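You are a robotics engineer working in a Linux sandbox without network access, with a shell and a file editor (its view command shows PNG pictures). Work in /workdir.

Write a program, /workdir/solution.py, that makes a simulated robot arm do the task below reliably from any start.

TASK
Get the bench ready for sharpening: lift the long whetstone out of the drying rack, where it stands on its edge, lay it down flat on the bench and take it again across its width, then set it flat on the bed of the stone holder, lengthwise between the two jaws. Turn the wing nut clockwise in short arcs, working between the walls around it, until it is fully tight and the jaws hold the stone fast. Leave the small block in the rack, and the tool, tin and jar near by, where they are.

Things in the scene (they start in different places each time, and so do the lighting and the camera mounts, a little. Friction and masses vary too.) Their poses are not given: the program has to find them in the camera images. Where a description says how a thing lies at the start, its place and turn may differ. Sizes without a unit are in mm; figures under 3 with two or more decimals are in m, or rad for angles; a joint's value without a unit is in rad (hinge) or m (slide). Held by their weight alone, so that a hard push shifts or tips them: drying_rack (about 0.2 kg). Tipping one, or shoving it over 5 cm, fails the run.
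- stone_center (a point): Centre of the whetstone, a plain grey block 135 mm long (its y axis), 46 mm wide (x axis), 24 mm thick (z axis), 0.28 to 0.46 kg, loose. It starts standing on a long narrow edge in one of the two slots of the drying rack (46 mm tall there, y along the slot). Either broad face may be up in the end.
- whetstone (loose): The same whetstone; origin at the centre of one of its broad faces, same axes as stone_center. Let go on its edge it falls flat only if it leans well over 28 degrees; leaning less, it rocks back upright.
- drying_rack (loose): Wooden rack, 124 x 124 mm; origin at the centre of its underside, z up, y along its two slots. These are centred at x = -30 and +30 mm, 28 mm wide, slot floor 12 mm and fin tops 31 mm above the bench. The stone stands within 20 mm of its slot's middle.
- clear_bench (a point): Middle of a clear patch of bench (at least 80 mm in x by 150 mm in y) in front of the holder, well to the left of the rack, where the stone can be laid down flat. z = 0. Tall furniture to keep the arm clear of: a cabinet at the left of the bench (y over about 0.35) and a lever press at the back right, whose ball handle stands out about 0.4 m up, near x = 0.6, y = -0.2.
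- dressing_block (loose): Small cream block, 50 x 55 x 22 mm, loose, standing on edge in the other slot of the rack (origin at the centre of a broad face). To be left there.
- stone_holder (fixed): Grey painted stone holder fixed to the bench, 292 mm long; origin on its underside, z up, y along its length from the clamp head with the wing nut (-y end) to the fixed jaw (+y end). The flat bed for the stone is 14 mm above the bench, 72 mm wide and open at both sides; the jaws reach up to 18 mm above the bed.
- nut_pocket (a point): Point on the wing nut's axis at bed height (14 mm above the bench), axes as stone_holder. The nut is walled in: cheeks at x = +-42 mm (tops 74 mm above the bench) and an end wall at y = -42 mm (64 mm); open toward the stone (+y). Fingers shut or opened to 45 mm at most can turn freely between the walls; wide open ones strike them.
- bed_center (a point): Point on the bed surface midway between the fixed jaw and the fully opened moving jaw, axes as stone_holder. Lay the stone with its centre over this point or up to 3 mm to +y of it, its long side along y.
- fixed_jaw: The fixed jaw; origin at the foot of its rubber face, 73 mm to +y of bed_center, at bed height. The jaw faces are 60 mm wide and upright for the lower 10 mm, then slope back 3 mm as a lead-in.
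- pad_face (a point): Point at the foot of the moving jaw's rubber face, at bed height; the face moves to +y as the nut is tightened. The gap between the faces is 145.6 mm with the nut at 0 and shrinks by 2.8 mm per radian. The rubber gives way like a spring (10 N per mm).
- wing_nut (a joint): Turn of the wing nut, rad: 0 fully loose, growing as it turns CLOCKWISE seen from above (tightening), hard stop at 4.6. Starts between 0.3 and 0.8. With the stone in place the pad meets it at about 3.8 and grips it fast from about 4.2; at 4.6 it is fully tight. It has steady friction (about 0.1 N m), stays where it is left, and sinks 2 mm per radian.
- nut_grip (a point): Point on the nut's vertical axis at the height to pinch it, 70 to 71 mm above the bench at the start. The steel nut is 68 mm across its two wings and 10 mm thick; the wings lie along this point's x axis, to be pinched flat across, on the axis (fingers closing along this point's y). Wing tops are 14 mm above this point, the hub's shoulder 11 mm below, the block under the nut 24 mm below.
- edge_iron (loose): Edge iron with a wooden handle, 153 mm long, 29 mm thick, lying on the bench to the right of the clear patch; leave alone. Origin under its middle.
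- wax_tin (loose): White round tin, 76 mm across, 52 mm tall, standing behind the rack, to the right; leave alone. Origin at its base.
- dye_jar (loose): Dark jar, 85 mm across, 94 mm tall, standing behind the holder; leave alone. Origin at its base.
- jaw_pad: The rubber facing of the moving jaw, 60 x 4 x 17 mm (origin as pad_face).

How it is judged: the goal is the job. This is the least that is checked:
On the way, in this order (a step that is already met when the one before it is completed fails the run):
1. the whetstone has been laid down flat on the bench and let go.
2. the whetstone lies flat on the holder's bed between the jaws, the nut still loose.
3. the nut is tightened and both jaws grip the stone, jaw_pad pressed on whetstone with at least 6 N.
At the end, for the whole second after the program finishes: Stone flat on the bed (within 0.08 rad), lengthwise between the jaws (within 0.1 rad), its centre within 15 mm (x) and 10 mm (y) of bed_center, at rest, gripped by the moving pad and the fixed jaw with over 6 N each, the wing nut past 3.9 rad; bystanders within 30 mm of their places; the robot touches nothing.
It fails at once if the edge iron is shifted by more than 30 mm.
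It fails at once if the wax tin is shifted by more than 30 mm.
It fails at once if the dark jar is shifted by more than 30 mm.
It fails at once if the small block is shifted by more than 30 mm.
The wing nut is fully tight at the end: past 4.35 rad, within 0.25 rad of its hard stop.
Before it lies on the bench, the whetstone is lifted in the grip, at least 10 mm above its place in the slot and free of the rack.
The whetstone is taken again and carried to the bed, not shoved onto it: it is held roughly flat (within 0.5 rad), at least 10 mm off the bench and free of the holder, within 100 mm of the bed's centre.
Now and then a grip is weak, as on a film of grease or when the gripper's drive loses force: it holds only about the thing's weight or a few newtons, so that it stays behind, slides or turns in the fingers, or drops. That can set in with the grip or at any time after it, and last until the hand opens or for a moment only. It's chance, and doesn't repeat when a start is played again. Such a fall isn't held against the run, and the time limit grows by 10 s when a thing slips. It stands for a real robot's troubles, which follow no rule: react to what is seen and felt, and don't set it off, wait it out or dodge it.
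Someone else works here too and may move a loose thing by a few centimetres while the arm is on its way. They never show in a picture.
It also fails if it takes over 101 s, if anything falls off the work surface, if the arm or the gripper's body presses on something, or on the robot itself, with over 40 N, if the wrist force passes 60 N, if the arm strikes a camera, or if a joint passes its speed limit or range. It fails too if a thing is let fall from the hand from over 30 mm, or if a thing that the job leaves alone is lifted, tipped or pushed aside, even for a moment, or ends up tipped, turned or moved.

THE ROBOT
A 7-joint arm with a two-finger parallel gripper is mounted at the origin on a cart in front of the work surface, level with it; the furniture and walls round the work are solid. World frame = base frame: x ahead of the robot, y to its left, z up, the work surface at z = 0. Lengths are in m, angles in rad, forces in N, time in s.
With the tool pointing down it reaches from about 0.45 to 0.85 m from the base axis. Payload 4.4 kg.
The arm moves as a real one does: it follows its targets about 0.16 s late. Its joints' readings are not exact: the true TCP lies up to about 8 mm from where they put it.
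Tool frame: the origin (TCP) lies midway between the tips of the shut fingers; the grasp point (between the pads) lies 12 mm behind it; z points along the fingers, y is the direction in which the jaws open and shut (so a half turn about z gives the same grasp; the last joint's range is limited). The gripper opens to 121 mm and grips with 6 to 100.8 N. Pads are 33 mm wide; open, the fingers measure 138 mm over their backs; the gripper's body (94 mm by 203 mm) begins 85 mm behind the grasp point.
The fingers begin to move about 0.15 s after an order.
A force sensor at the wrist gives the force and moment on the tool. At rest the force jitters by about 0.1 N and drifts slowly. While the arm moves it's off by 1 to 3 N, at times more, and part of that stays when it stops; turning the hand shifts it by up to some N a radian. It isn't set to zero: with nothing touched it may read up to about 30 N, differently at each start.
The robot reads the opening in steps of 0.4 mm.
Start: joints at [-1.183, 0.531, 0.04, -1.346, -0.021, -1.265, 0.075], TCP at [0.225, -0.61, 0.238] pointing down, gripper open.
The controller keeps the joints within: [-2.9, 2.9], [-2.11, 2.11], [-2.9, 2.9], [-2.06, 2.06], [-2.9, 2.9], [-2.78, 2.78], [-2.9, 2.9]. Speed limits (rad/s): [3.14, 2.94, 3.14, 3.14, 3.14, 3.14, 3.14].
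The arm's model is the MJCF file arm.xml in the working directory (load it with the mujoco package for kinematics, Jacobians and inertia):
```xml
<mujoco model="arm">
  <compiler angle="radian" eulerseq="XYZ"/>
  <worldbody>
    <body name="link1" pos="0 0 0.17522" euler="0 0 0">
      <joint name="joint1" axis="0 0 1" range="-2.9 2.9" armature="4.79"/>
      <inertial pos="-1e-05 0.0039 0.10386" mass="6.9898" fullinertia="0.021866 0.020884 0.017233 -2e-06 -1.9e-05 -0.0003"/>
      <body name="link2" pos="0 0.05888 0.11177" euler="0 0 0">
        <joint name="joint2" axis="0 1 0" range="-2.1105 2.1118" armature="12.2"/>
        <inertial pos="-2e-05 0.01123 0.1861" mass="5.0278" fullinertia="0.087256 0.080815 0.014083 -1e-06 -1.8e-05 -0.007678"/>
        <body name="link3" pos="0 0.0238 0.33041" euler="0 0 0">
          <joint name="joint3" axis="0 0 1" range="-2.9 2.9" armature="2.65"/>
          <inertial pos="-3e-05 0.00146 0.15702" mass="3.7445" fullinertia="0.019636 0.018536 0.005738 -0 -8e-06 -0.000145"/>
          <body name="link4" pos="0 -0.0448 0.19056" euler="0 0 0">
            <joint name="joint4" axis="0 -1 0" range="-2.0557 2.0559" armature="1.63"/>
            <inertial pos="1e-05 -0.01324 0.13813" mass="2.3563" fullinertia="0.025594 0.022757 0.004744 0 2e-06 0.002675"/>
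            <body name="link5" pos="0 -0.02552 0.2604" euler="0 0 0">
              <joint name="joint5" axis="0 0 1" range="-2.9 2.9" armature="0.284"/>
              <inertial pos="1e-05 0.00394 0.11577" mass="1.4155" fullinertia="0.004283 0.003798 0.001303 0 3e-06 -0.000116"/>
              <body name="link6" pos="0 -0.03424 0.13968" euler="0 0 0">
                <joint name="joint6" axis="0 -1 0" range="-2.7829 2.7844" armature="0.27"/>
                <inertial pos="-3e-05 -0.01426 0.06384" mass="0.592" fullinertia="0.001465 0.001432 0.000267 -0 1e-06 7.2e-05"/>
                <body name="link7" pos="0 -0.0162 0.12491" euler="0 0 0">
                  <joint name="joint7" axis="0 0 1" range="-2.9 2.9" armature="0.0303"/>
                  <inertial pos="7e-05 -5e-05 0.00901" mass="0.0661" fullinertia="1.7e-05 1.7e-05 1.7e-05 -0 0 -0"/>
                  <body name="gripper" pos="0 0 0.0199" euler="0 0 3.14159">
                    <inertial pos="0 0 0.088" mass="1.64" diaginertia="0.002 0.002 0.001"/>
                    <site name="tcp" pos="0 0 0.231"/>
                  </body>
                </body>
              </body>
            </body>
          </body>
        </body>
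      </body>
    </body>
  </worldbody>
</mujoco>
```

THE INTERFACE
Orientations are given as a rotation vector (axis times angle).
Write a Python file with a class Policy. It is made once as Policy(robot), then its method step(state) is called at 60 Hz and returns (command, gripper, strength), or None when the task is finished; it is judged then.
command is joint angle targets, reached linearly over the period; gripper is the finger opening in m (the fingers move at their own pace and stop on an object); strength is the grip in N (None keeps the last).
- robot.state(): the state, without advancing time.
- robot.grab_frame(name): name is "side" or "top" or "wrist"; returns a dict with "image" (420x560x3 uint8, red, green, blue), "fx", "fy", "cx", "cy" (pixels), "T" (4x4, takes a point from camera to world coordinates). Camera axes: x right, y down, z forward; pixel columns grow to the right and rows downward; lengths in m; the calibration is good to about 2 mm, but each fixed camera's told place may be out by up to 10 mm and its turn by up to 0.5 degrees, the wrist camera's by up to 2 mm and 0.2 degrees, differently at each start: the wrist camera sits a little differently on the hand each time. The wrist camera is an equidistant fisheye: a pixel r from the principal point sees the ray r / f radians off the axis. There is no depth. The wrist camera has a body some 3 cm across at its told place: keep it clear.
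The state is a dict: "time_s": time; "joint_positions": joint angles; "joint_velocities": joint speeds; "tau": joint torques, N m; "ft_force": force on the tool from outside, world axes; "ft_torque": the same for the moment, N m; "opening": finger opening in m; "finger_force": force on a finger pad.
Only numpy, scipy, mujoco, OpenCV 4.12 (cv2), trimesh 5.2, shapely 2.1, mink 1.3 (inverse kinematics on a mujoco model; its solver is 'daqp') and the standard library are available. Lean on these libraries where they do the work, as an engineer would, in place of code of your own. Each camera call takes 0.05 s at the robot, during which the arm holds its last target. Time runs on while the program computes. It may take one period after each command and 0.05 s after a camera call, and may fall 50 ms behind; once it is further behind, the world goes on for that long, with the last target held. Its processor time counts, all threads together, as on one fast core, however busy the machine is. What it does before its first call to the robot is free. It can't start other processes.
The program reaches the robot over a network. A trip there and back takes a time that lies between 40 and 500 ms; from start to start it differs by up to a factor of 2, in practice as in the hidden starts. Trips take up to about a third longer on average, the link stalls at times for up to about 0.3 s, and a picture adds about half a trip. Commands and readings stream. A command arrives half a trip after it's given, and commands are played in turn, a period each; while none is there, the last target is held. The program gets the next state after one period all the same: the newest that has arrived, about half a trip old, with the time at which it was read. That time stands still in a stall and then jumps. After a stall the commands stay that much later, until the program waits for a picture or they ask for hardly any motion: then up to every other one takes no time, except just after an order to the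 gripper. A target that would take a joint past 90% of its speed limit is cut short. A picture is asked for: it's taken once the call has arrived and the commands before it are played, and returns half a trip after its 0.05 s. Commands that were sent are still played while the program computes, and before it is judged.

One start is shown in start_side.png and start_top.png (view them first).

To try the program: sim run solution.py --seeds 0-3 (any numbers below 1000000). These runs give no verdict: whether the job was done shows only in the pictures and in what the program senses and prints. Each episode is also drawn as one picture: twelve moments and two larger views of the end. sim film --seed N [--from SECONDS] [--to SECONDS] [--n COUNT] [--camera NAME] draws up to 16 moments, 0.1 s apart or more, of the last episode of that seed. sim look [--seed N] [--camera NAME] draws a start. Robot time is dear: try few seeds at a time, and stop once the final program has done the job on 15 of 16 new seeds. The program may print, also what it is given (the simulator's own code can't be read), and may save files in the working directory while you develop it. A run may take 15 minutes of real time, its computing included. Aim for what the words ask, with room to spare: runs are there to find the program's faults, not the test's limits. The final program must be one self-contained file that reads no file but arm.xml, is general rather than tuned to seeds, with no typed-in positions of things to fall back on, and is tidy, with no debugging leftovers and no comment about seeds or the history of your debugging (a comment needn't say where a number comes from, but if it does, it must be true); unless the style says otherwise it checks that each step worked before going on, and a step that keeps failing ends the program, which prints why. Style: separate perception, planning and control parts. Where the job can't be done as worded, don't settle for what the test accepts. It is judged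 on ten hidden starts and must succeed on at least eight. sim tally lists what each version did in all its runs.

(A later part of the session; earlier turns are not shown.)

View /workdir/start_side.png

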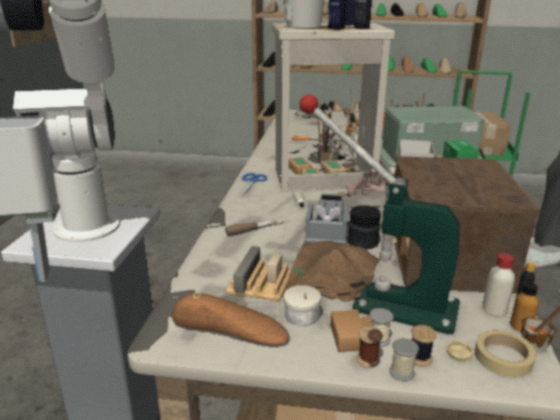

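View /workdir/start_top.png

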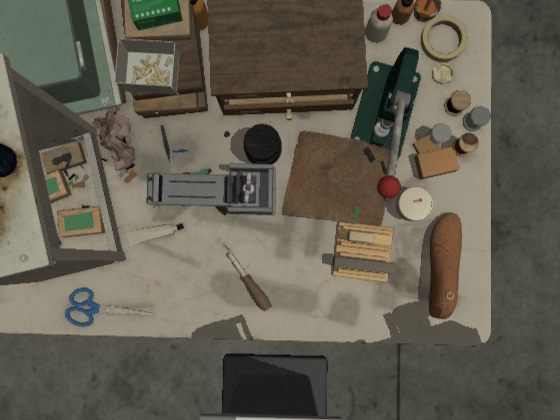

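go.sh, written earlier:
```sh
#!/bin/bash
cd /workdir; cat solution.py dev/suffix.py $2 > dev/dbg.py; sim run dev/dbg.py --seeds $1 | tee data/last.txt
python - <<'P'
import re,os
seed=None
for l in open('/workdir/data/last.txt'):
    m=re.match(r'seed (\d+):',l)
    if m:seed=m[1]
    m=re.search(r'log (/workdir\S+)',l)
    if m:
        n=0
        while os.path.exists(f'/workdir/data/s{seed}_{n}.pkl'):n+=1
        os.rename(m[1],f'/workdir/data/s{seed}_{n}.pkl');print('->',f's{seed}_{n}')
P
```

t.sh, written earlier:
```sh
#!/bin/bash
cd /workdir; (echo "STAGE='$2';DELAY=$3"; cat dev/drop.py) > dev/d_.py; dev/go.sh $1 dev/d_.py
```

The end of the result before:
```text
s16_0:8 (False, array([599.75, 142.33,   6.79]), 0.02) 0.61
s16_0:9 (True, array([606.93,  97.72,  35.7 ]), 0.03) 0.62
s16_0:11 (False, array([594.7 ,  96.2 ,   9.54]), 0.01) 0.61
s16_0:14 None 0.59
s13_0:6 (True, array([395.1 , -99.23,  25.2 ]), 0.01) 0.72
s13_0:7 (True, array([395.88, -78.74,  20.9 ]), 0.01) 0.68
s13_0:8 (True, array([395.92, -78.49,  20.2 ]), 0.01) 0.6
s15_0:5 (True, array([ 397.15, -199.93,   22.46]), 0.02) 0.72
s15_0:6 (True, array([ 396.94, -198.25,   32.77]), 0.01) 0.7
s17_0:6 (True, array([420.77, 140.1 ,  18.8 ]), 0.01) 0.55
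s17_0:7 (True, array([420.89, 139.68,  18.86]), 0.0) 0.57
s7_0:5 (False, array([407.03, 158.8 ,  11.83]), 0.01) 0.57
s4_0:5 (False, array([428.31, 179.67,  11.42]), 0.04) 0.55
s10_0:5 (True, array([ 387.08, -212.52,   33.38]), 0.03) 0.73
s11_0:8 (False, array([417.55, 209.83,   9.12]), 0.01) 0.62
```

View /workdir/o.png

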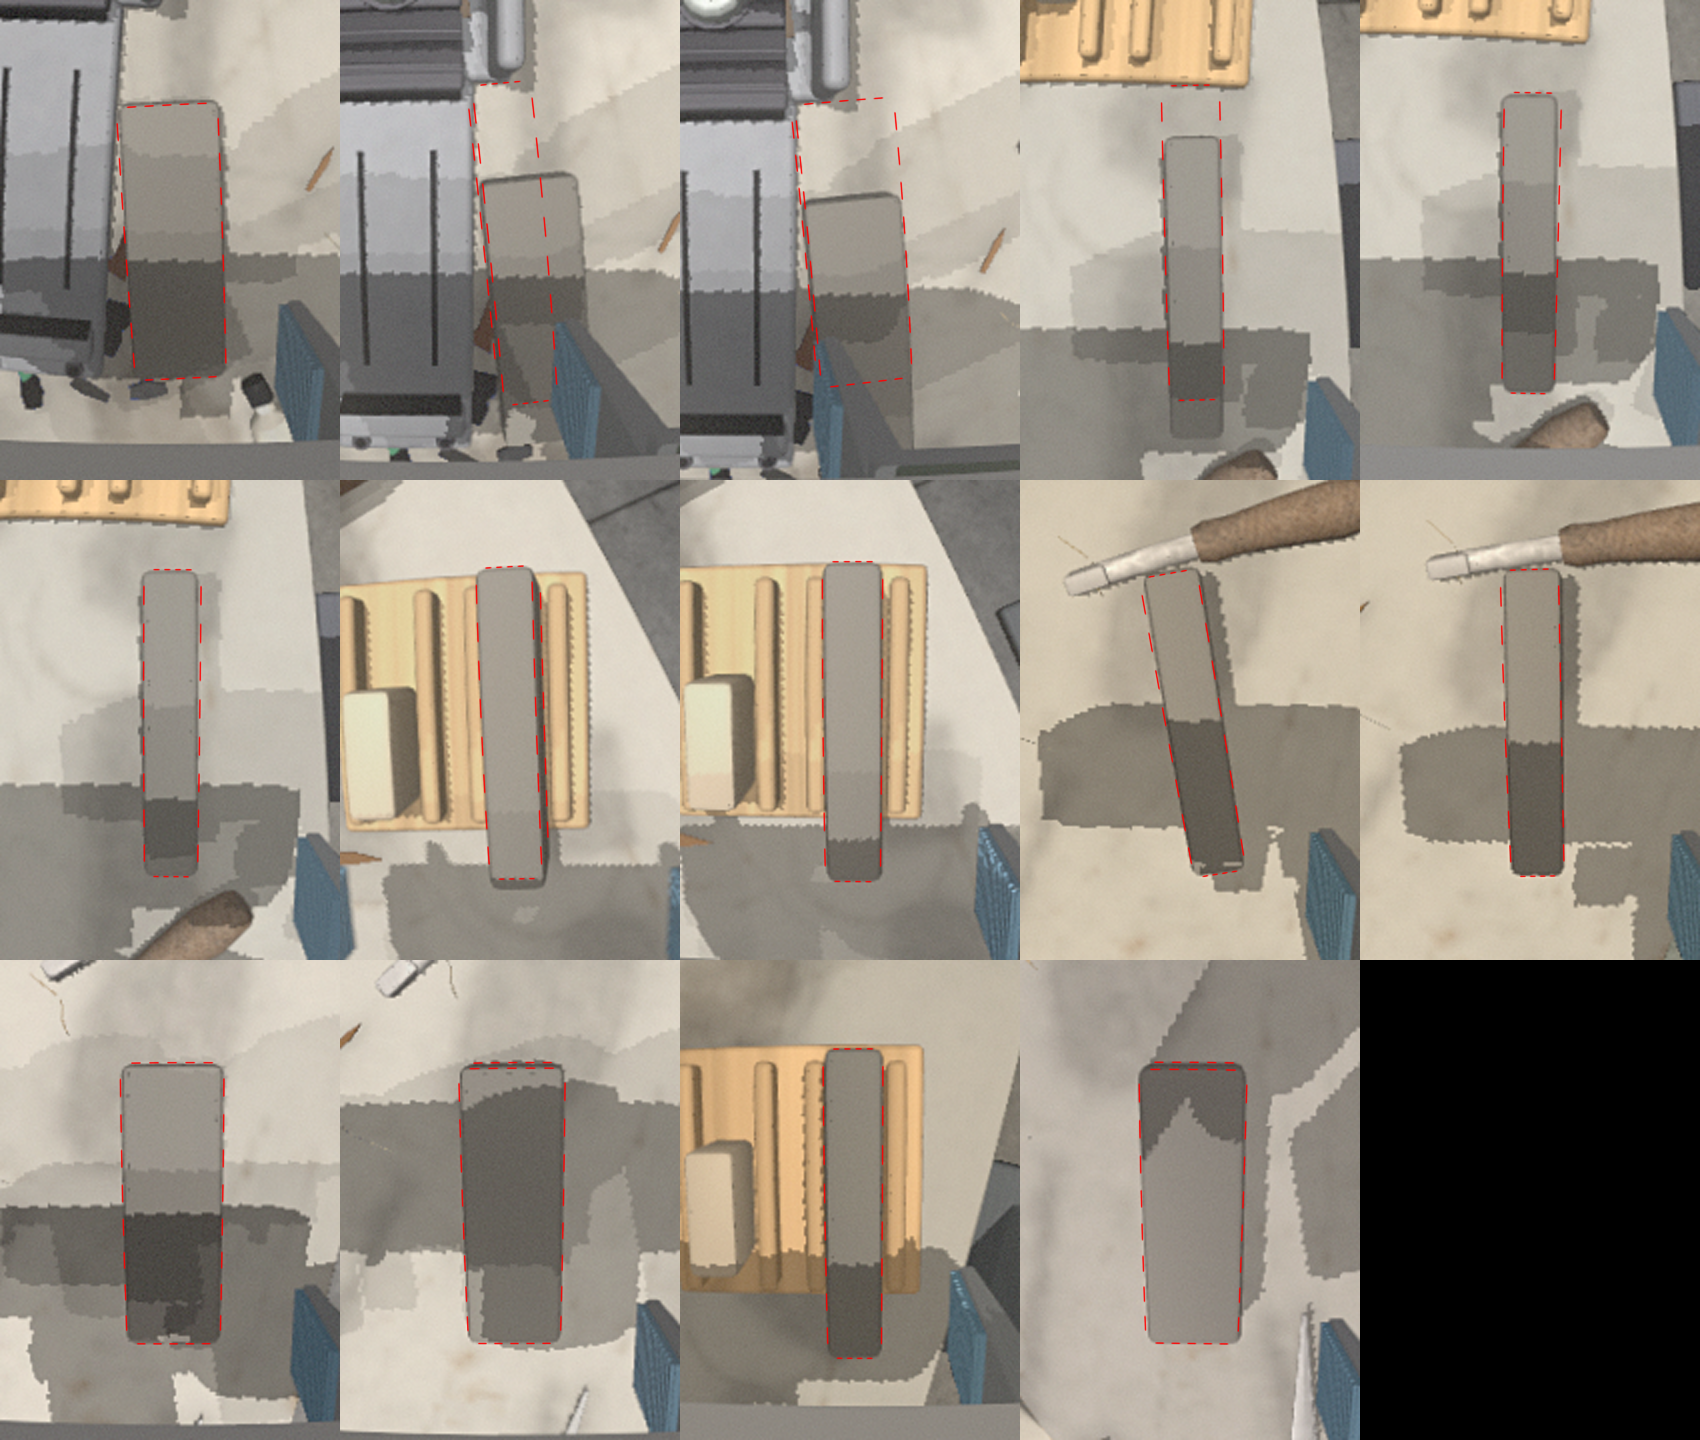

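```bash
cd /workdir && wc -l solution.py && sed -n 1,620p solution.py
```

```bash
cd /workdir && sed -n 620,1250p solution.py
```

```bash
cd /workdir && cat dev/t.sh dev/go.sh; ls dev; sim tally
```

```text
1244 solution.py
"""Take the whetstone from its rack, lay it flat, set it in the stone holder and clamp it.

Perception  finds things roughly in the top view and fits their outlines in wrist pictures.
Planning    chooses grasps, the place and lean for laying the stone down, and joint paths.
Control     plays those paths, feels for contact, checks every step and repeats what went wrong.

Poses are 4x4 matrices. World poses are in the frame the joint readings give, which is some
millimetres off the true one, so each thing is measured again from close by before it is touched.
"""
from contextlib import suppress
from dataclasses import dataclass
from itertools import product

import cv2
import mink
import mujoco
import numpy as np
from scipy import ndimage
from scipy.spatial.distance import cdist
from scipy.spatial.transform import Rotation, Slerp

cv2.setNumThreads(1)

MM = 1e-3
RATE = 60

# Whetstone: x across, y along, z up as it rests.
FLAT = np.array([46, 135, 24]) * MM
ON_EDGE = np.array([24, 135, 46]) * MM
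STONE_ROUNDING = 2.0 * MM
SLOT_FLOOR = 12 * MM
FIN_TOP = 31 * MM

# Holder: the origin is bed_center.
BED_HEIGHT = 14 * MM
NUT_Y = -126.1 * MM
HOLDER_BOXES = np.array([[[-36, -85, -14], [36, 105, 0]],         # bed
                         [[-30, 73, 0], [30, 90, 18]],            # fixed jaw
                         [[-54, -184, -14], [54, -70, 70]]]) * MM  # clamp head
NUT_START = 0.55
NUT_STOP = 4.6
NUT_SQUARE = 0.5          # turn of the nut at which its wings lie along the holder's x
WING_THICKNESS = 10 * MM

# Ways the stone can rest: its size that way up, and the height of its underside above the bench.
RESTS = [(FLAT, 0), (FLAT, BED_HEIGHT), (FLAT, FIN_TOP), (ON_EDGE, 0), (ON_EDGE, SLOT_FLOOR)]

# Hand: the origin is the TCP.
WIDE_OPEN = 121 * MM
WRIST = (0, 0, -0.376)      # on the sixth joint's axis
WRIST_HOUSING = 0.135       # how far that joint sticks out to the arm's left
SHOULDER = (0, 0, 0.287)    # in the world


class Trouble(Exception):
    """A step went wrong in a way that another try may mend."""


class GiveUp(Exception):
    """The job cannot go on."""


# ---------------------------------------------------------------------------------------------
# Geometry
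# ---------------------------------------------------------------------------------------------

def turn(x=0.0, y=0.0, z=0.0):
    return Rotation.from_rotvec([x, y, z]).as_matrix()


def pose(position=(0, 0, 0), rotation=np.eye(3)):
    T = np.eye(4)
    T[:3, :3], T[:3, 3] = rotation, position
    return T


def apply(T, points):
    return np.asarray(points) @ T[:3, :3].T + T[:3, 3]


def relative(base, T):
    return np.linalg.solve(base, T)


def nudged(T, delta):
    """T shifted by delta[:3] and turned by delta[3:], both in its own axes."""
    return T @ pose(delta[:3], turn(*delta[3:]))


def raised(T, height):
    return pose((0, 0, height)) @ T


def at_height(T, z):
    return raised(T, z - T[2, 3])


def yaw_of(T):
    return np.arctan2(T[1, 0], T[0, 0])


def tilt_of(T):
    return np.arccos(min(1.0, abs(T[2, 2])))


def levelled(T):
    return pose(T[:3, 3], turn(z=np.arctan2(-T[0, 1], T[1, 1])))


def half_turn_near(angle, reference):
    """The angle that equals `angle` up to half turns and lies nearest to `reference`."""
    return angle + np.pi * np.round((reference - angle) / np.pi)


def unit(v):
    return v / (np.linalg.norm(v, axis=-1, keepdims=True) + 1e-12)


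def nut_grip(angle):
    """Pose of the nut's grip point on the holder, x along the wings."""
    return pose((0, NUT_Y, (57.6 - 2 * angle) * MM), turn(z=NUT_SQUARE - angle))


@dataclass
class Stone:
    T: np.ndarray
    size: np.ndarray

    @property
    def on_edge(self):
        return self.size[2] > self.size[0]

    def corners(self):
        return apply(self.T, np.array(list(product((-0.5, 0.5), repeat=3))) * self.size)

    def bottom(self):
        return self.corners()[:, 2].min()


# ---------------------------------------------------------------------------------------------
# Perception
# ---------------------------------------------------------------------------------------------

class View:
    """A calibrated picture. Its channels are log brightness and two log colour ratios.

    Shadows hardly change the ratios; the first of them, red over blue, is called warmth below.
    """

    def __init__(self, frame, fisheye=False):
        self.T = np.array(frame["T"])
        self.focal = np.array([frame["fx"], frame["fy"]])
        self.centre = np.array([frame["cx"], frame["cy"]])
        self.fisheye = fisheye
        r, g, b = cv2.split(np.log(cv2.GaussianBlur(frame["image"].astype(np.float32), (0, 0), 0.6) + 6))
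        self.image = cv2.merge([(r + g + b) / 3, r - b, g - (r + b) / 2])
        self.valid = np.ones(r.shape, np.float32)

    def project(self, points):
        p = (np.asarray(points) - self.T[:3, 3]) @ self.T[:3, :3]
        if self.fisheye:
            radius = np.hypot(p[..., 0], p[..., 1]) + 1e-12
            scale = np.arctan2(radius, p[..., 2]) / radius
        else:
            scale = 1 / p[..., 2]
        return p[..., :2] * scale[..., None] * self.focal + self.centre

    def sample(self, pixels):
        """Channel values at the pixels, and whether each pixel shows the scene."""
        grid = pixels.reshape(len(pixels), -1, 2).astype(np.float32)
        colour = cv2.remap(self.image, grid, None, cv2.INTER_LINEAR, borderMode=cv2.BORDER_REPLICATE)
        valid = cv2.remap(self.valid, grid, None, cv2.INTER_LINEAR) > 0.99
        return colour.reshape(pixels.shape[:-1] + (3,)), valid.reshape(pixels.shape[:-1])

    def hide_hand(self, tool, opening):
        """Mark the pixels that the gripper's body and fingers cover."""
        rows, columns = self.valid.shape
        rim = self.project(apply(tool, [(0.024, y, -0.1) for y in np.linspace(-0.2, 0.2, 21)]))
        cv2.fillPoly(self.valid, [np.vstack([rim, (columns, rows), (0, rows)]).astype(np.int32)], 0)
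        for side in (-1, 1):
            finger = [(x, side * (opening / 2 + y), z) for x in (-0.018, 0.018)
                      for y, z in ((-0.001, 0), (0.011, 0), (-0.001, -0.1), (0.028, -0.1))]
            cv2.fillConvexPoly(self.valid, cv2.convexHull(self.project(apply(tool, finger)).astype(np.int32)), 0)


class PlanView:
    """A square of a picture, laid out on a level plane, for rough searches."""

    CELL = 2 * MM

    def __init__(self, view, centre, half_size, z):
        self.centre, self.half = np.asarray(centre[:2]), round(half_size / self.CELL)
        axis = np.arange(-self.half, self.half + 1) * self.CELL
        x, y = np.meshgrid(axis + centre[0], axis + centre[1], indexing="ij")
        self.radius = np.hypot(x - centre[0], y - centre[1])
        self.image, self.valid = view.sample(view.project(np.dstack([x, y, np.full_like(x, z)])))

    def cell(self, points):
        index = np.round((points[..., :2] - self.centre) / self.CELL).astype(int) + self.half
        return tuple(np.moveaxis(index.clip(0, 2 * self.half), -1, 0))

    @classmethod
    def mean(cls, image, x, y, width, length):
        """For each cell, the mean over a rectangle that lies at (x, y) from it; all in mm."""
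        cells = lambda size: round(size * MM / cls.CELL)
        box = (cells(length / 2) * 2 + 1, cells(width / 2) * 2 + 1)
        return np.roll(cv2.blur(image, box), (-cells(x), -cells(y)), (0, 1))

    def search(self, layers, score, yaws, radius):
        """The best place within `radius` for each yaw, as (score, x, y, yaw), best first."""
        found = []
        for yaw in yaws:
            warp = cv2.getRotationMatrix2D((self.half, self.half), np.degrees(yaw), 1.0)
            turned = cv2.warpAffine(layers, warp, layers.shape[:2], flags=cv2.INTER_LINEAR | cv2.WARP_INVERSE_MAP)
            scores = np.where(self.radius < radius, score(*cv2.split(turned)), -np.inf)
            index = np.unravel_index(scores.argmax(), scores.shape)
            offset = turn(z=yaw)[:2, :2] @ (np.array(index) - self.half) * self.CELL
            found.append((scores[index], *(self.centre + offset), yaw))
        return sorted(found, reverse=True)


class Outline:
    """Short straight pieces of a thing's visible edges, in the thing's own frame."""

    STEP, RIM, DARK_LINE, BLUE = range(4)     # a rim is a step with a plain face inside it

    def __init__(self):
        self.pieces = []

    def add(self, a, b, toward=(0, 0, 0), kind=STEP, weight=1.0, size=20 * MM):
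        """Add the edge from a to b; `toward` points to its brighter (or blue) side, if that is known."""
        ends = np.linspace(a, b, max(1, round(np.linalg.norm(np.subtract(b, a)) / size)) + 1)
        self.pieces += [(p, q, toward, kind, weight) for p, q in zip(ends, ends[1:])]

    def add_rod(self, a, b, radius, camera):
        """Add both contours of a round rod."""
        side = radius * unit(np.cross(np.subtract(b, a), camera - a))
        for sign in (-1, 1):
            self.add(a + sign * side, b + sign * side)

    def arrays(self):
        return [np.array(column) for column in zip(*self.pieces)]


def pad_outline(opening):
    """The blue finger pads, in the tool frame."""
    outline, tip, top = Outline(), -4.1 * MM, -57.9 * MM
    for side in (-1, 1):
        face, back = side * (opening / 2 - 0.6 * MM), side * (opening / 2 + 2.8 * MM)
        for a, b, toward in (((-0.012, face, tip), (0.012, face, tip), (0, side, 0)),
                             ((-0.015, face, tip - 0.002), (-0.015, face, tip - 0.016), (1, 0, 0)),
                             ((0.015, back, tip - 0.004), (0.015, back, tip - 0.044), (-1, 0, 0)),
                             ((0.012, back, top), (0.002, back, top), (0, -side, 0))):
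            outline.add(a, b, toward, Outline.BLUE, size=8 * MM)
    return outline


def stone_outline(size, camera):
    """The level edges of the stone's rounded box that the camera sees."""
    outline, axes, core = Outline(), np.eye(3), size / 2 - STONE_ROUNDING
    for along, side, level in product((0, 1), (-1, 1), (-1, 1)):
        wall, face = side * axes[1 - along], level * axes[2]
        middle = (wall + face) * core
        sight = unit((camera - middle) * (1 - axes[along]))
        sees_wall, sees_face = sight @ wall * size[2] > 1.5 * MM, sight @ face > 0
        if sees_wall and sees_face:
            out, toward, kind, weight = unit(wall + face), face - wall, Outline.STEP, 0.6
        elif sees_wall or sees_face:
            out = np.cross(sight, axes[along])
            out = toward = out * np.sign(out @ (face if sees_wall else wall))
            kind, weight = (Outline.STEP, 0.5) if sees_wall else (Outline.RIM, 1.0)
        else:
            continue
        middle, half = middle + STONE_ROUNDING * out, axes[along] * (core[along] - 1 * MM)
        outline.add(middle - half, middle + half, toward, kind, weight, size=(size[0] / 6, 16 * MM)[along])
    return outline


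def holder_outline(camera, bed_empty=True):
    """The rails on the walls, the fixed jaw's rubber and the two grooves in the bed."""
    outline = Outline()
    for side in (-1, 1):
        outline.add_rod((side * 0.0479, -0.168, 0.056), (side * 0.0479, -0.092, 0.056), 0.0046, camera)
    outline.add_rod((-0.03, -0.1743, 0.0436), (0.03, -0.1743, 0.0436), 0.0046, camera)
    outline.add((-0.027, 0.0775, 0.0167), (0.027, 0.0775, 0.0167), (0, 1, 0))
    if bed_empty:
        outline.add((-0.027, 0.073, 0), (0.027, 0.073, 0), (0, -1, 0))
        for x in (-0.017, 0.017):
            outline.add((x, -0.044, 0), (x, 0.054, 0), kind=Outline.DARK_LINE)
            for y in (-0.0486, 0.0579):
                outline.add((x - 0.0006, y, 0), (x + 0.0006, y, 0), (0, np.sign(y), 0))
    return outline


def nut_outline(_camera):
    """The sides and tips of the wings and the rim of the hub, in the frame of the grip point."""
    outline = Outline()
    for end, side in product((-1, 1), repeat=2):
        outline.add((end * 0.018, side * 0.0048, 0.011), (end * 0.031, side * 0.0048, 0.011), (0, -side, 0), size=6 * MM)
        for angle in (0.9, 1.35):
            out = np.array([end * np.cos(angle), side * np.sin(angle), 0])
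            middle, along = 0.0122 * out - (0, 0, 0.015), 0.002 * np.cross(out, (0, 0, 1))
            outline.add(middle - along, middle + along, -out, weight=0.5)
    return outline


def find_edges(view, T, outline, reach):
    """Look across each piece of the outline, `reach` pixels either way, for edges of its kind.

    Returns for each visible piece the offsets and strengths of its best edges, how its own
    offset changes with the pose, and its weight.
    """
    a, b, toward, kind, weight = outline.arrays()
    along = np.linspace(0.1, 0.9, 7)[:, None]
    points = a[:, None] * (1 - along) + b[:, None] * along
    pixels, middle = view.project(apply(T, points)), points[:, 3]
    normal = unit(pixels[:, -1] - pixels[:, 0]) @ np.array([[0, 1.0], [-1, 0]])
    across = lambda moved: np.sum((view.project(moved) - pixels[:, 3]) * normal, axis=1)
    polarity = np.sign(across(apply(T, middle + toward * MM)).round(6))[:, None]
    jacobian = np.column_stack([across(apply(nudged(T, 1e-4 * d), middle)) / 1e-4 for d in np.eye(6)])

    offsets = np.arange(-reach - 9, reach + 9.1, 0.5)
    colour, valid = view.sample(pixels[:, :, None] + offsets[:, None] * normal[:, None, None])
    valid = ndimage.minimum_filter1d(valid.all(axis=1), 5, axis=1)
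    light, warmth, _ = np.moveaxis(colour.mean(axis=1), -1, 0)
    ahead = lambda profile, n: np.roll(profile, -n, axis=1)
    light_slope, warmth_slope = ((ahead(p, 2) - ahead(p, -2)) / 2 for p in (light, warmth))
    step = np.hypot(light_slope * np.where(light_slope * polarity < 0, 0.35, 1.0), 2 * warmth_slope)
    line = (np.minimum(ahead(light, 6), ahead(light, -6)) - light) / 3
    response = np.choose(kind[:, None], [step, step, line, -warmth_slope * polarity])

    # Logarithms pull an edge toward its dark side, so it is located on linear brightness.
    linear = np.where(kind[:, None] <= Outline.RIM, response * np.exp(light), response)
    before, after = ahead(linear, -1), ahead(linear, 1)
    peak = (linear > before) & (linear >= after) & (response > 0.012) & (np.abs(offsets) <= reach) & valid
    place = offsets + peak * 0.25 * (after - before) / np.maximum(2 * linear - before - after, 1e-9)
    strength = peak * response / (np.abs(response) + 0.04)

    # An edge with another one a few pixels inside it is no rim; mostly it bounds the thing's shadow.
    nearby = ndimage.maximum_filter1d(np.hypot(light_slope, 2 * warmth_slope) * valid, 9, axis=1)
    inside = np.where(polarity > 0, ahead(nearby, -11), ahead(nearby, 11))
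    strength *= 1 - (kind[:, None] == Outline.RIM) * 0.7 * ((inside - 0.02) / 0.04).clip(0, 1)
    best, seen = np.argsort(-strength, axis=1)[:, :5], valid[:, len(offsets) // 2]
    return [x[seen] for x in (np.take_along_axis(place, best, 1), np.take_along_axis(strength, best, 1), jacobian, weight)]


@dataclass
class Fit:
    T: np.ndarray
    score: float    # mean edge strength along the visible outline, 0 to 1
    ends: float     # the same for the edges that fix the thing along its y axis
    seen: float     # visible share of the outline


def fit_outline(view, T, outline_from, spread, tries=1000):
    """The pose near T whose outline matches the picture best.

    `outline_from(camera)` gives the outline seen from a point; `spread` says how far off T may be
    along (mm) and about (rad) its own axes. Random steps find the basin, reweighted least squares
    its bottom.
    """
    spread, total = np.multiply(spread, [MM] * 3 + [1] * 3), np.zeros(6)
    random = np.random.default_rng(0)
    for count, reach in ((tries, 14), (0, 4), (0, 3)):
        outline = outline_from(relative(T, view.T)[:3, 3])
        place, strength, jacobian, weight = find_edges(view, T, outline, reach)
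        if len(weight) < 4:
            return Fit(T, 0.0, 0.0, 0.0)
        jacobian = jacobian * spread

        def match(steps, blur):
            miss = place - (steps @ jacobian.T)[..., None]
            quality = strength * np.exp(-0.5 * (miss / blur) ** 2)
            pick = quality.argmax(axis=2)[..., None]
            quality, miss = (np.take_along_axis(x, pick, 2)[..., 0] for x in (quality, miss))
            return quality * weight, miss, quality @ weight - 0.3 * np.sum((steps + total) ** 2, axis=1)

        steps = np.vstack([np.zeros(6), random.normal(size=(count, 6)) * (spread > 0)])
        steps = steps[np.argsort(-match(steps, 2.0)[2])[:25]]
        for blur in (2.0, 1.5, 1.2, 1.0) if count else (1.0, 1.0):
            quality, miss, _ = match(steps, blur)
            prior = 0.6 * blur ** 2
            stiffness = (quality[:, None] * jacobian.T) @ jacobian + prior * np.eye(6)
            pull = (quality * miss) @ jacobian - prior * (steps + total)
            steps = steps + np.linalg.solve(stiffness, pull[..., None])[..., 0]
        quality, _, merit = match(steps, 1.0)
        best = merit.argmax()
        total += steps[best]
        T = nudged(T, steps[best] * spread)
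    along_y = jacobian[:, 1] ** 2 + 1e-9
    return Fit(T, quality[best].sum() / weight.sum(), quality[best] @ along_y / (weight @ along_y),
               weight.sum() / outline.arrays()[4].sum())


def wrist_camera_error(view, tool, opening):
    """How far the told place of the wrist camera is off, in tool axes, judged by the finger pads."""
    fit = fit_outline(view, tool, lambda _: pad_outline(opening), (2, 2, 2, 0, 0, 0))
    return relative(tool, fit.T)[:3, 3] if fit.score > 0.4 else np.zeros(3)


WORK_CENTRE, WORK_RADIUS = (0.55, 0.03), 0.29


def bench_plan(top, z):
    """Plan view of the work area, its colours taken relative to the bench's."""
    plan = PlanView(top, WORK_CENTRE, WORK_RADIUS + 0.12, z)
    plan.image -= np.median(plan.image[plan.radius < WORK_RADIUS], axis=0)
    return plan


def find_holder(top):
    """Rough pose of the holder: a long shape of cold grey with two dark grooves."""
    plan, mean = bench_plan(top, BED_HEIGHT), PlanView.mean
    light, warmth, _ = cv2.split(plan.image)

    def score(cold, light):
        groove = cv2.dilate((np.minimum(np.roll(light, 2, 0), np.roll(light, -2, 0)) - light).clip(0, 0.3), np.ones((3, 1)))
        grooves = np.minimum(*(mean(groove, x, 5, 0, 100) for x in (-17, 17)))
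        inside = mean(cold, 0, 10, 64, 180) + mean(cold, 0, -130, 96, 90)
        outside = sum(mean(cold, x, 20, 16, 160) for x in (-50, 50)) + mean(cold, 0, 116, 70, 16)
        return inside - 0.5 * outside + 5 * grooves

    layers = cv2.merge([(-warmth / 0.1).clip(0, 1), light])
    merit, x, y, yaw = plan.search(layers, score, np.arange(-0.8, 0.81, 0.05), WORK_RADIUS)[0]
    if merit < 1.2:
        return None
    return fit_outline(top, pose((x, y, BED_HEIGHT), turn(z=yaw)), holder_outline, (3, 4, 0, 0, 0, 0.02)).T


def find_racked_stone(top):
    """Rough pose of the stone in the rack: a grey bar with bright wood on both sides."""
    plan, mean = bench_plan(top, SLOT_FLOOR + ON_EDGE[2]), PlanView.mean
    light, warmth, green = cv2.split(plan.image)
    wood = ((warmth - 0.12) / 0.15).clip(0, 1) * ((green + 0.03) / 0.04).clip(0, 1)

    def score(wood, warm, light):
        sides = [mean(wood, x, 0, 8, 110) for x in (-22, 22)]
        darker = mean(light, 0, 0, 60, 170) - mean(light, 0, 0, 16, 128)
        return np.minimum(*sides) + 0.5 * np.maximum(*sides) - 2 * mean(warm, 0, 0, 16, 128) + darker.clip(-0.5, 0.5)

    layers = cv2.merge([wood, ((warmth - 0.03) / 0.12).clip(0, 1), light])
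    merit, x, y, yaw = plan.search(layers, score, np.arange(-1.2, 1.21, 0.08), WORK_RADIUS)[0]
    if merit < 0.5:
        return None
    return Stone(pose((x, y, SLOT_FLOOR + ON_EDGE[2] / 2), turn(z=yaw)), ON_EDGE)


def find_clutter(top):
    """Plan view with the distance to things that must not be touched, and a map of lesser litter."""
    plan = bench_plan(top, 10 * MM)
    light, warmth, _ = cv2.split(plan.image)
    blocked = np.zeros(light.shape, np.uint8)

    def blobs(mask, least_width):
        solid = cv2.morphologyEx(mask.astype(np.uint8), cv2.MORPH_OPEN, np.ones((round(least_width / plan.CELL),) * 2))
        return cv2.findContours(solid, cv2.RETR_EXTERNAL, cv2.CHAIN_APPROX_SIMPLE)[0]

    for contour in blobs(light < -1.1, 44 * MM):
        if cv2.contourArea(contour) * plan.CELL ** 2 < 0.012:       # the dark jar, not a wide shadow
            cv2.fillPoly(blocked, [contour], 1)
    for contour in blobs(warmth > 0.12, 8 * MM):
        centre, sides, angle = cv2.minAreaRect(contour)
        cv2.fillPoly(blocked, [contour], 1)
        if 0.05 < max(sides) * plan.CELL < 0.12 and max(sides) > 2 * min(sides):
            # A tool's handle: the blade, which hardly stands out from the bench, lies in line with it.
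            tool = np.where(np.array(sides) == max(sides), 0.23, 0.02) / plan.CELL
            cv2.fillPoly(blocked, [cv2.boxPoints((centre, tuple(tool), angle)).astype(np.int32)], 1)
    disc = cv2.getStructuringElement(cv2.MORPH_ELLIPSE, (17, 17))
    litter = ((cv2.morphologyEx(light, cv2.MORPH_TOPHAT, disc) > 0.14)
              | (cv2.morphologyEx(light, cv2.MORPH_BLACKHAT, disc) > 0.35) | (np.abs(warmth) > 0.07))
    return plan, ndimage.distance_transform_edt(1 - blocked) * plan.CELL, litter


def measure_holder(view, rough):
    """Fit the empty holder in a wrist picture, from a pose that may be 3 cm off: first across, then along."""
    T = rough
    for shifts in ([(x, 0, 0) for x in (-0.018, 0, 0.018)], [(0, y, 0) for y in np.linspace(-0.036, 0.036, 7)]):
        fits = [fit_outline(view, T @ pose(shift), holder_outline, (5, 4, 2, 0, 0, 0.02), 300) for shift in shifts]
        T = at_height(max(fits, key=lambda fit: fit.score + fit.ends).T, rough[2, 3])
    return fit_outline(view, T, holder_outline, (3, 3, 4, 0.003, 0.003, 0.01))


def fit_stone(view, guess, spread):
    fit = fit_outline(view, guess.T, lambda camera: stone_outline(guess.size, camera), spread)
    return Stone(fit.T, guess.size), fit


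def face_warmth(view, stone):
    """Warmth at points spread over the visible part of the stone's top face."""
    face = np.array(list(product(np.linspace(-0.35, 0.35, 5), np.linspace(-0.45, 0.45, 19), [0.5]))) * stone.size
    colour, valid = view.sample(view.project(apply(stone.T, face))[None])
    return colour[valid][:, 1]


def search_stone(view, centre, radius, rests, yaws, tint):
    """Rough stone poses within `radius` of `centre`.

    `rests` lists the (size, height of underside) to try; `tint` is the stone's warmth, if known.
    """
    guesses, mean = [], PlanView.mean
    for size, floor in rests:
        plan = PlanView(view, centre, radius + 0.08, floor + size[2])
        width, length = size[:2] / MM

        def score(light, warmth, valid):
            def edge(axis, side):
                rise, change = ((np.roll(c, -side, axis) - np.roll(c, side, axis)) for c in (light, warmth))
                contrast = (np.maximum(rise, -0.4 * rise) + 2 * np.abs(change)) * (valid > 0.99)
                return contrast / (contrast + 0.15)
            across = {side: edge(0, side) for side in (-1, 1)}
            sides = [mean(across[side], side * width / 2, 0, 3, length - 8) for side in (-1, 1)]
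            ends = [mean(edge(1, side), 0, side * length / 2, width - 6, 3) for side in (-1, 1)]
            unlike = across[1] if tint is None else across[1] + ((np.abs(warmth - tint) - 0.04) / 0.06).clip(0, 1) * valid
            return sum(sides) + np.minimum(*sides) + 0.5 * sum(ends) - 2 * mean(unlike, 0, 0, width - 12, length - 12)

        layers = cv2.merge([*cv2.split(plan.image)[:2], cv2.erode(plan.valid.astype(np.float32), np.ones((5, 5)))])
        guesses += [Stone(pose((x, y, floor + size[2] / 2), turn(z=yaw)), size)
                    for _, x, y, yaw in plan.search(layers, score, yaws, radius)[:3]]
    return guesses


def best_stone(view, guesses, tint, may_lean=False):
    """The guess that fits the picture best once refined, or None if none is convincing."""
    spread = (3, 5, 3, 0.05, 0.02, 0.04) if may_lean else (3, 4, 2.5, 0.01, 0.01, 0.04)
    best, best_score = None, 0.38
    for guess in guesses:
        stone, fit = fit_stone(view, guess, spread)
        score, warmth = 0.7 * fit.score + 0.3 * fit.ends, face_warmth(view, stone)
        if score > best_score and fit.seen > 0.5 and warmth.std() < 0.04 and (tint is None or abs(warmth.mean() - tint) < 0.06):
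            best, best_score = stone, score
    return best


def measure_nut(view, holder, expected):
    """Turn of the nut (the one nearest `expected`, as half turns look alike) and the fit behind it."""
    grip = holder @ nut_grip(expected)
    angles = np.arange(-np.pi / 2, np.pi / 2, 0.08)
    wings = np.array([(end * r, side, 0.012) for side in (0, -0.008, 0.008) for end in (-1, 1) for r in (0.02, 0.024, 0.028)])
    light = view.sample(view.project([apply(grip @ pose(rotation=turn(z=a)), wings) for a in angles]))[0][..., 0]
    top, left, right = np.moveaxis(light.reshape(len(angles), 3, -1), 1, 0)
    ridge = np.minimum(top - left, top - right).clip(-0.3, 0.3).mean(axis=1)
    peaks = np.flatnonzero(ridge == ndimage.maximum_filter1d(ridge, 5, mode="wrap"))
    fits = [fit_outline(view, grip @ pose(rotation=turn(z=angles[i])), nut_outline, (1, 1, 0, 0, 0, 0.08), 200)
            for i in peaks[np.argsort(-ridge[peaks])[:3]]]
    fit = max(fits, key=lambda f: f.score)
    return half_turn_near(NUT_SQUARE - yaw_of(relative(holder, fit.T)), expected), fit


# ---------------------------------------------------------------------------------------------
# Planning
# ---------------------------------------------------------------------------------------------

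def cabinet_distance(points):
    """How far the points are to the right of the cabinet, whose side runs back and to the left.

    The space between it and the robot is kept out of too, so that the arm never hooks round its corner.
    """
    return np.maximum(0.335 - points[..., 1], (0.335 - points[..., 1]) * np.cos(0.3) + (points[..., 0] - 0.475) * np.sin(0.3))


def box_distance(points, box):
    outside = points - points.clip(*box)
    return np.sqrt(np.einsum("...i,...i", outside, outside))


# Rough shapes of the press's lever and of the arm's outer links. Spheres are (x, y, z, radius).
LEVER_SPHERES = np.column_stack([np.linspace((0.622, -0.177, 0.406), (0.79, -0.2, 0.27), 20), [0.019] + [0.01] * 19])
LINK5_SPHERES = np.array([(0, 0.01, z, 0.05) for z in (-0.15, -0.1, -0.05, 0, 0.05)]
                         + [(0, y, 0.14, 0.038) for y in (-0.045, 0, 0.045)] + [(0, 0.06, 0.095, 0.03)]
                         + [(0.026 * np.cos(a), 0.075, 0.14 + 0.026 * np.sin(a), 0.012) for a in np.arange(8) * np.pi / 4])
HAND_BOX = np.array([[-47, -102, -225], [47, 102, -97]]) * MM
HAND_SPHERES = np.array([(0, 0, z, 0.033) for z in np.arange(-0.25, -0.38, -0.03)] + [(0.081, 0.02, -0.21, 0.03)]
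                        + [(*corner, 0) for corner in product(*HAND_BOX.T)])


class Kinematics:
    JOINT_SPEED = 1.7
    ROOM = 25 * MM      # kept between the arm and the furniture
    BOWS = np.array([(0, 0, 0), (0, -3, 0), (-3, 2, 0), (0, -6, 0), (-6, 4, 0), (0, -10, 0)]) * 0.01

    def __init__(self):
        model = mujoco.MjModel.from_xml_path("arm.xml")
        self.configuration = mink.Configuration(model)
        self.reach = mink.FrameTask("tcp", "site", position_cost=1.0, orientation_cost=0.3, lm_damping=0.1)
        self.swivel = mink.PostureTask(model, cost=np.array([0, 0, 5e-3, 0, 0, 0, 0]))
        self.limits = [mink.ConfigurationLimit(model, min_distance_from_limits=0.04)]

    def forward(self, q):
        self.configuration.update(q)
        return self.configuration.get_transform_frame_to_world("tcp", "site").as_matrix()

    def inverse(self, T, q):
        """Joint angles for the tool pose T, starting from q; None if it is out of reach.

        Near the base the elbow would fold past its limit, so there it is swung out to the side.
        """
        wrist_reach = np.linalg.norm(apply(T, WRIST) - SHOULDER)
        self.swivel.set_target(np.array([0, 0, -0.2 * np.logaddexp(0, (0.505 - wrist_reach) / 0.02), 0, 0, 0, 0]))
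        self.reach.set_target(mink.SE3.from_matrix(T))
        self.configuration.update(q)
        for _ in range(20):
            step = mink.solve_ik(self.configuration, [self.reach, self.swivel], 1.0, "daqp", damping=1e-7, limits=self.limits)
            self.configuration.integrate_inplace(step * min(1, 0.5 / (np.abs(step).max() + 1e-9)), 1.0)
            if np.abs(step).max() < 2e-3:
                break
        error = self.reach.compute_error(self.configuration)
        if np.linalg.norm(error[:3]) < 2 * MM and np.linalg.norm(error[3:]) < 0.03:
            return self.configuration.q.copy()
        return None

    def room(self, q):
        """Distance from the arm to the furniture, up to ROOM."""
        if q is None:
            return -np.inf
        tool = self.forward(q)
        link5 = self.configuration.get_transform_frame_to_world("link5", "body").as_matrix()
        centres = np.vstack([apply(link5, LINK5_SPHERES[:, :3]), apply(tool, HAND_SPHERES[:, :3])])
        radii = np.append(LINK5_SPHERES[:, 3], HAND_SPHERES[:, 3])
        lever, lever_radii = LEVER_SPHERES[:, :3], LEVER_SPHERES[:, 3]
        return min(self.ROOM,
```

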